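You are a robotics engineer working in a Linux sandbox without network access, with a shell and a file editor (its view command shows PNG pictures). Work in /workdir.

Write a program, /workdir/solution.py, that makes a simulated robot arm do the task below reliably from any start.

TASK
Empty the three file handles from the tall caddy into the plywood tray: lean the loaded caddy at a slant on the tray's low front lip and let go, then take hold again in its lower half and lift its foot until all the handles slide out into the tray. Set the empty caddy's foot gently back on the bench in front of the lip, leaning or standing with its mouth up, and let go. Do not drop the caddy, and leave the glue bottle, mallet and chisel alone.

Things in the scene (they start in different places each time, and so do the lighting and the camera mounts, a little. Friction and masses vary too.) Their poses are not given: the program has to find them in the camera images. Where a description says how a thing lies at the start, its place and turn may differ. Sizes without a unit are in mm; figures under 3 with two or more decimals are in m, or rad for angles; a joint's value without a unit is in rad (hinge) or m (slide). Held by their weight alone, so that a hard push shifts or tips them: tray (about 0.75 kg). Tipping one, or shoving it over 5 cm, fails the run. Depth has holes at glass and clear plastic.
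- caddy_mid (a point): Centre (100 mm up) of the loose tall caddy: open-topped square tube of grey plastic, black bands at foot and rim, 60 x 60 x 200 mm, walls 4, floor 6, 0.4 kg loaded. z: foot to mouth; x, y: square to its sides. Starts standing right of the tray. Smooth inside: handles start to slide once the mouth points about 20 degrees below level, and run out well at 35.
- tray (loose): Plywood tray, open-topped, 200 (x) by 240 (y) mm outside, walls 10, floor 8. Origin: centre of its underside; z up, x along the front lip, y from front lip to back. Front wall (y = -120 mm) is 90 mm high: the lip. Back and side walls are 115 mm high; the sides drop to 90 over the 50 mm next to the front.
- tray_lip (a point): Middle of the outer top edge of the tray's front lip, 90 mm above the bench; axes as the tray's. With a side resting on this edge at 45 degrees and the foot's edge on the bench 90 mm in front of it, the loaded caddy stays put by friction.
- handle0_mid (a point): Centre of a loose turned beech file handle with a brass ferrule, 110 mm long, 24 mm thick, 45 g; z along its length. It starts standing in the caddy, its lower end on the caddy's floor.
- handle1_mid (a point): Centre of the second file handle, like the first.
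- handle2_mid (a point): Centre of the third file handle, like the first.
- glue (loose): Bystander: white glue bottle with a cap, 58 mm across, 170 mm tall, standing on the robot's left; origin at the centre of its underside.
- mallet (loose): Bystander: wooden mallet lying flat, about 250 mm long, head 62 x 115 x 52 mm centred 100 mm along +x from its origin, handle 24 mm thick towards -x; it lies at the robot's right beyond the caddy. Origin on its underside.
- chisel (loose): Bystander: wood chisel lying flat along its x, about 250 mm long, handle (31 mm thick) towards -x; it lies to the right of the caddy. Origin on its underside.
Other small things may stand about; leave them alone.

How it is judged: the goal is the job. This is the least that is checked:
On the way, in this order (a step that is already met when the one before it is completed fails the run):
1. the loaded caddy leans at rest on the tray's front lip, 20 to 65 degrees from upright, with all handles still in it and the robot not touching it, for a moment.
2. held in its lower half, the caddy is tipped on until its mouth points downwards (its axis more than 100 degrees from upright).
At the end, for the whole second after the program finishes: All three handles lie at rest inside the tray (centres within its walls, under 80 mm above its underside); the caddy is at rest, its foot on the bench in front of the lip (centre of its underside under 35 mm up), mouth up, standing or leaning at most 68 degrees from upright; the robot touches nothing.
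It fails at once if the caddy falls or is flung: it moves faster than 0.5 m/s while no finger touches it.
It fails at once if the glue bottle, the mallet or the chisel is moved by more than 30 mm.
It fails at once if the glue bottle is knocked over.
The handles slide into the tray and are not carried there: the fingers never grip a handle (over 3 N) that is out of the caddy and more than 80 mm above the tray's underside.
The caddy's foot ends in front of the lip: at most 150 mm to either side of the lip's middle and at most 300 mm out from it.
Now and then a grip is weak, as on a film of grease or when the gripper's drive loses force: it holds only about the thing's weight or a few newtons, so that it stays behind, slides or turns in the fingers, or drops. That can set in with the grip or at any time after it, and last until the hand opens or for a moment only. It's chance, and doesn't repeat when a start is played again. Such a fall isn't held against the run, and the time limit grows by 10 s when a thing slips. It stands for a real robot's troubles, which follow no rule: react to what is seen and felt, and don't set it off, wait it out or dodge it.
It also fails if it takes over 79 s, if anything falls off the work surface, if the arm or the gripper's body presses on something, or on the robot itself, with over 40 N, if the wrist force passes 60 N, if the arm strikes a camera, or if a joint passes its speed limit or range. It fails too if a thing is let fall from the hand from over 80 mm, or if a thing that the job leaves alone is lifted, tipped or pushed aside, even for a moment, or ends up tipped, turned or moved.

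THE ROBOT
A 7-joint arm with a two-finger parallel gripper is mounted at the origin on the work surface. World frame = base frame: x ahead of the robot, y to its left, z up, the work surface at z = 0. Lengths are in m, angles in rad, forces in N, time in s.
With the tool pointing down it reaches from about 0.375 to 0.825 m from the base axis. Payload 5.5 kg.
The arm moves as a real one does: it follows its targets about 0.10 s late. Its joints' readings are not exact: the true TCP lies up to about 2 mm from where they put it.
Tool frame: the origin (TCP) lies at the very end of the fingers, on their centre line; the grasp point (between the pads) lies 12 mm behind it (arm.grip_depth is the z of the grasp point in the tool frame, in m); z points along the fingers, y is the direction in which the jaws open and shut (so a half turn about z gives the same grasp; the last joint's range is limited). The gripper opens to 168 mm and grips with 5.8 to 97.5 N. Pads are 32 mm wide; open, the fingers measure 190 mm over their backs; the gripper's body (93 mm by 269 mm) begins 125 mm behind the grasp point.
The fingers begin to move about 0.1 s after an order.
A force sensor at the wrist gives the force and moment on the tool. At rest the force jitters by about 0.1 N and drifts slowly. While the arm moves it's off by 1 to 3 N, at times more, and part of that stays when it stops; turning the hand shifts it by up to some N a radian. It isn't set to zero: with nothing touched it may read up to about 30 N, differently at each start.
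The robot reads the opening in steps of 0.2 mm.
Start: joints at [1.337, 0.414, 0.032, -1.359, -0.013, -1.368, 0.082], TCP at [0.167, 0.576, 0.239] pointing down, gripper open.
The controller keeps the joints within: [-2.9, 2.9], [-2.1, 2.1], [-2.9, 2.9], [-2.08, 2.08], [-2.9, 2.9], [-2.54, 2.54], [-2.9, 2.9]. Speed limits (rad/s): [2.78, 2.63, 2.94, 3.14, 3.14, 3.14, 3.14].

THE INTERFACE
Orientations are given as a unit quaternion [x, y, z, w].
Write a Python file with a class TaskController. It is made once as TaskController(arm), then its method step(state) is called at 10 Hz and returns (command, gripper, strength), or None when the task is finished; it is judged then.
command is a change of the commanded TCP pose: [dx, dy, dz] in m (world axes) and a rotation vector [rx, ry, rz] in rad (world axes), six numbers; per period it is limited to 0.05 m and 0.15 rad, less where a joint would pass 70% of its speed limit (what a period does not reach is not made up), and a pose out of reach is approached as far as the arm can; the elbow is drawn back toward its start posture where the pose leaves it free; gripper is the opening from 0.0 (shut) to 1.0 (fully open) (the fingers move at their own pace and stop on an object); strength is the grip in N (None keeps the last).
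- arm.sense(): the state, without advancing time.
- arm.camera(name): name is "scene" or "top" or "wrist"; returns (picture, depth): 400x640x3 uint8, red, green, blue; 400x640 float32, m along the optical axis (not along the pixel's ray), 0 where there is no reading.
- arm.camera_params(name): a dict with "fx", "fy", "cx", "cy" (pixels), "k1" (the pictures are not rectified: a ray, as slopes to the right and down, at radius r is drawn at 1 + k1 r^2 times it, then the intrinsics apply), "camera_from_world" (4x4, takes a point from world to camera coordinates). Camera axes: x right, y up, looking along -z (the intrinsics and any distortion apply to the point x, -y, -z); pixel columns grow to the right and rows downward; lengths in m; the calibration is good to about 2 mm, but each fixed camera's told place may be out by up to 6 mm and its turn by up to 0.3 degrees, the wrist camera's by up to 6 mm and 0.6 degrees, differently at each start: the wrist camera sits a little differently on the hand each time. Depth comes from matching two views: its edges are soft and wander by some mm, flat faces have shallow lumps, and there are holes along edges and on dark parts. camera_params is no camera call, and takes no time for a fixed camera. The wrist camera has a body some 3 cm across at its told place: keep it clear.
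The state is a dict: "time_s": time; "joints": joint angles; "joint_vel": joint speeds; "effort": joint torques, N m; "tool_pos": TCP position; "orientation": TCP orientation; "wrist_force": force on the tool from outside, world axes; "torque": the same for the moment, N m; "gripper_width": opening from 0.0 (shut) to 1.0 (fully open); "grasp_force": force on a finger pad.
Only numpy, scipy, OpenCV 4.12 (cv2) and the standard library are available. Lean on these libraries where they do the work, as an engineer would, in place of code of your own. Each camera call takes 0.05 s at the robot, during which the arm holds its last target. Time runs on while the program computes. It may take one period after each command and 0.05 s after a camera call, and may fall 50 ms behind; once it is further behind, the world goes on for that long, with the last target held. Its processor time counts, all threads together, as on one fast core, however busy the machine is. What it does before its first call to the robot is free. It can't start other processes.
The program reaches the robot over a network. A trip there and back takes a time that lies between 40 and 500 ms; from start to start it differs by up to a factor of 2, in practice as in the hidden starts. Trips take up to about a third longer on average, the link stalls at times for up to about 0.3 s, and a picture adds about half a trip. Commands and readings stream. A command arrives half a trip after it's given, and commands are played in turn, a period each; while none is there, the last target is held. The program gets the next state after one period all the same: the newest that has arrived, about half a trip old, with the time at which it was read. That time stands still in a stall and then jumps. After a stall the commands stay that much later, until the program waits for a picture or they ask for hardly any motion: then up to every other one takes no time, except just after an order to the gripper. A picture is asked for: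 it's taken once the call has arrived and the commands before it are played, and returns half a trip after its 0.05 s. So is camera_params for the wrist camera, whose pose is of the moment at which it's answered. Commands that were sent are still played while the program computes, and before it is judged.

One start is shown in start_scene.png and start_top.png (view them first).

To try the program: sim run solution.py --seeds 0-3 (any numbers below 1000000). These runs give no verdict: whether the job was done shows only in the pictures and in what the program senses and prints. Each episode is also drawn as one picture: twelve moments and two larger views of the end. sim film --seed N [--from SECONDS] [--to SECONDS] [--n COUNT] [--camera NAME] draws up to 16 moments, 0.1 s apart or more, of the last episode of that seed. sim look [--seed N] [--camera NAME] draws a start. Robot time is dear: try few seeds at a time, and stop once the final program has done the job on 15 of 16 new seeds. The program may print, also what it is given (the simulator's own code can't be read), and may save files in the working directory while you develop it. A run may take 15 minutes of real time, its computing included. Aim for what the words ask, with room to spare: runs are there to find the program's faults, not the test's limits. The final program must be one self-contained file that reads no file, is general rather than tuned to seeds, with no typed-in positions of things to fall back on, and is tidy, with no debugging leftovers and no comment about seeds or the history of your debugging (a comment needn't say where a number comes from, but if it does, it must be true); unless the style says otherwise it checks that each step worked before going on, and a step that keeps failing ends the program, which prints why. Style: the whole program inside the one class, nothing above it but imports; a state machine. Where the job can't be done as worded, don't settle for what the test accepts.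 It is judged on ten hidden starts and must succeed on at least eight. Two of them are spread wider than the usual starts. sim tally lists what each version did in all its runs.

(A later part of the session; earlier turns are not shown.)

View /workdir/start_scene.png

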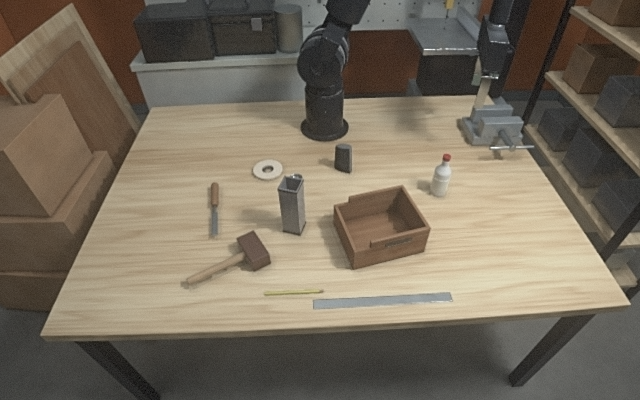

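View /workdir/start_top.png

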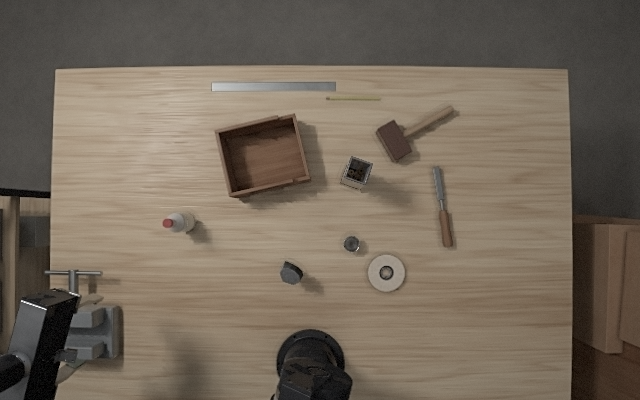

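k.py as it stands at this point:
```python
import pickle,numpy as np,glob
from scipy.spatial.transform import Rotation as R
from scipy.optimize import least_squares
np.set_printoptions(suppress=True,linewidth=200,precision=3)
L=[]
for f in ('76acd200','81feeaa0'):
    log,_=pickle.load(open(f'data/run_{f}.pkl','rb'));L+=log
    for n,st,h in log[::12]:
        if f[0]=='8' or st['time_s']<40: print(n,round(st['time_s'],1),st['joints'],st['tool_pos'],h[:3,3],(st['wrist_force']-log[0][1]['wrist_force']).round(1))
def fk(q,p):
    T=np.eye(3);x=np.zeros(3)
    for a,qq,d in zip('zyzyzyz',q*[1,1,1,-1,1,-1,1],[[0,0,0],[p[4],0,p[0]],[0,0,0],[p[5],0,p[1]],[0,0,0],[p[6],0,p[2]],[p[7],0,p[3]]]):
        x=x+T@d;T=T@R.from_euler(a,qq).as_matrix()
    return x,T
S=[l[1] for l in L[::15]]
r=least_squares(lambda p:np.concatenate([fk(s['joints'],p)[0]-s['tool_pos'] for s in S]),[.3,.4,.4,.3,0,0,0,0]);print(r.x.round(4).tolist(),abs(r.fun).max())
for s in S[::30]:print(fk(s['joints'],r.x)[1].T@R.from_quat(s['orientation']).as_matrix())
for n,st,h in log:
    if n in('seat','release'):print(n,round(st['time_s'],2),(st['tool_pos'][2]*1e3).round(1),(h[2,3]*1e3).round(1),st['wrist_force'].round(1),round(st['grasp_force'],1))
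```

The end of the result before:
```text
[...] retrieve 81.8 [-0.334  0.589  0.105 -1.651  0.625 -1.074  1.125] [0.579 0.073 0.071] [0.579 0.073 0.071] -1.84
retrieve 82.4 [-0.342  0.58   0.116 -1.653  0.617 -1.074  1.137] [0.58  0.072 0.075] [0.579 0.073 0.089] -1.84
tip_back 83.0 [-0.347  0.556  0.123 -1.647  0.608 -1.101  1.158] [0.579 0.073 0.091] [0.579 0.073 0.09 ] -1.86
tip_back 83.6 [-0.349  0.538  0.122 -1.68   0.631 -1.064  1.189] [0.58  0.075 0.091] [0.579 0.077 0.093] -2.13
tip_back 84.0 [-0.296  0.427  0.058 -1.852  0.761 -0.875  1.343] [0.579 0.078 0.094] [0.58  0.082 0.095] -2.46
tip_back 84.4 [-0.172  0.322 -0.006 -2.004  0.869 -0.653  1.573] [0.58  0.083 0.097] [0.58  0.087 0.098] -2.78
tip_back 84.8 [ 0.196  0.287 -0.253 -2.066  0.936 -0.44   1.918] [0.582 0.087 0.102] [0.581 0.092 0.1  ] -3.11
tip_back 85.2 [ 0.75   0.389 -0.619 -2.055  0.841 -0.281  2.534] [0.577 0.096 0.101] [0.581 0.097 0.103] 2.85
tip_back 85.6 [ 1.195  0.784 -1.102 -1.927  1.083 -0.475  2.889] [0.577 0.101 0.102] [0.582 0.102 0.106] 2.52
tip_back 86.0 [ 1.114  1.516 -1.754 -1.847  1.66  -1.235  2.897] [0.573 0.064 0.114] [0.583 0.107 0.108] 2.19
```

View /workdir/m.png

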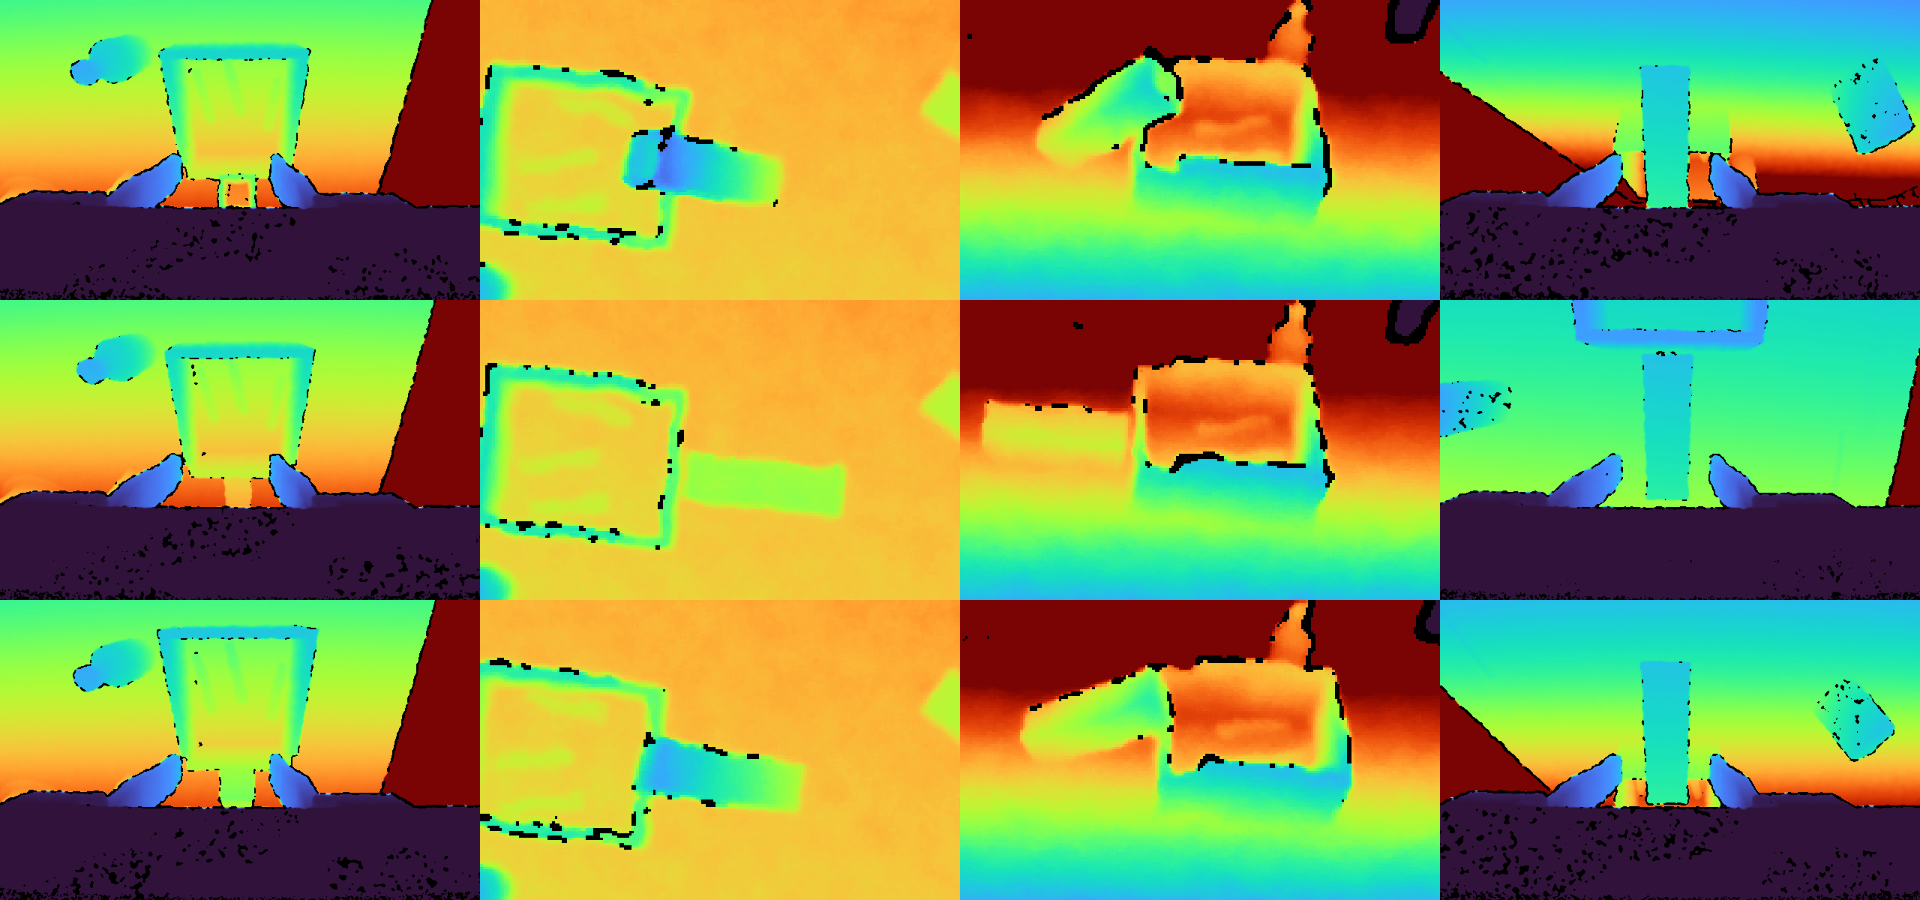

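```bash
cd /workdir; cat > k.py <<'E'
import pickle,numpy as np,glob
from scipy.spatial.transform import Rotation as R
np.set_printoptions(suppress=True,linewidth=200,precision=4)
S=[l[1] for l in pickle.load(open('data/run_8b9d0a40.pkl','rb'))[0]]
A=[];b=[];e=[]
for s in S:
    T=np.eye(3);row=[]
    for a,q in zip('zyzyzyz',s['joints']*[1,1,1,-1,1,-1,1]):
        T=T@R.from_euler(a,q).as_matrix();row.append(T)
    A.append(np.hstack(row));b.append(s['tool_pos']);e.append(abs(abs(T.T@R.from_quat(s['orientation']).as_matrix())-np.eye(3)).max())
A=np.vstack(A);b=np.concatenate(b);w=np.linalg.lstsq(A,b,rcond=1e-6)[0];print(w.reshape(-1,3),abs(A@w-b).max(),max(e))
E
python3 k.py
```

```text
[[-0.      0.0499  0.335 ]
 [-0.      0.0499  0.236 ]
 [ 0.     -0.0413  0.236 ]
 [-0.     -0.0413  0.2069]
 [-0.     -0.0299  0.2068]
 [-0.     -0.0299  0.2222]
 [-0.      0.      0.2222]] 8.881784197001252e-16 1.1102230246251565e-15
```

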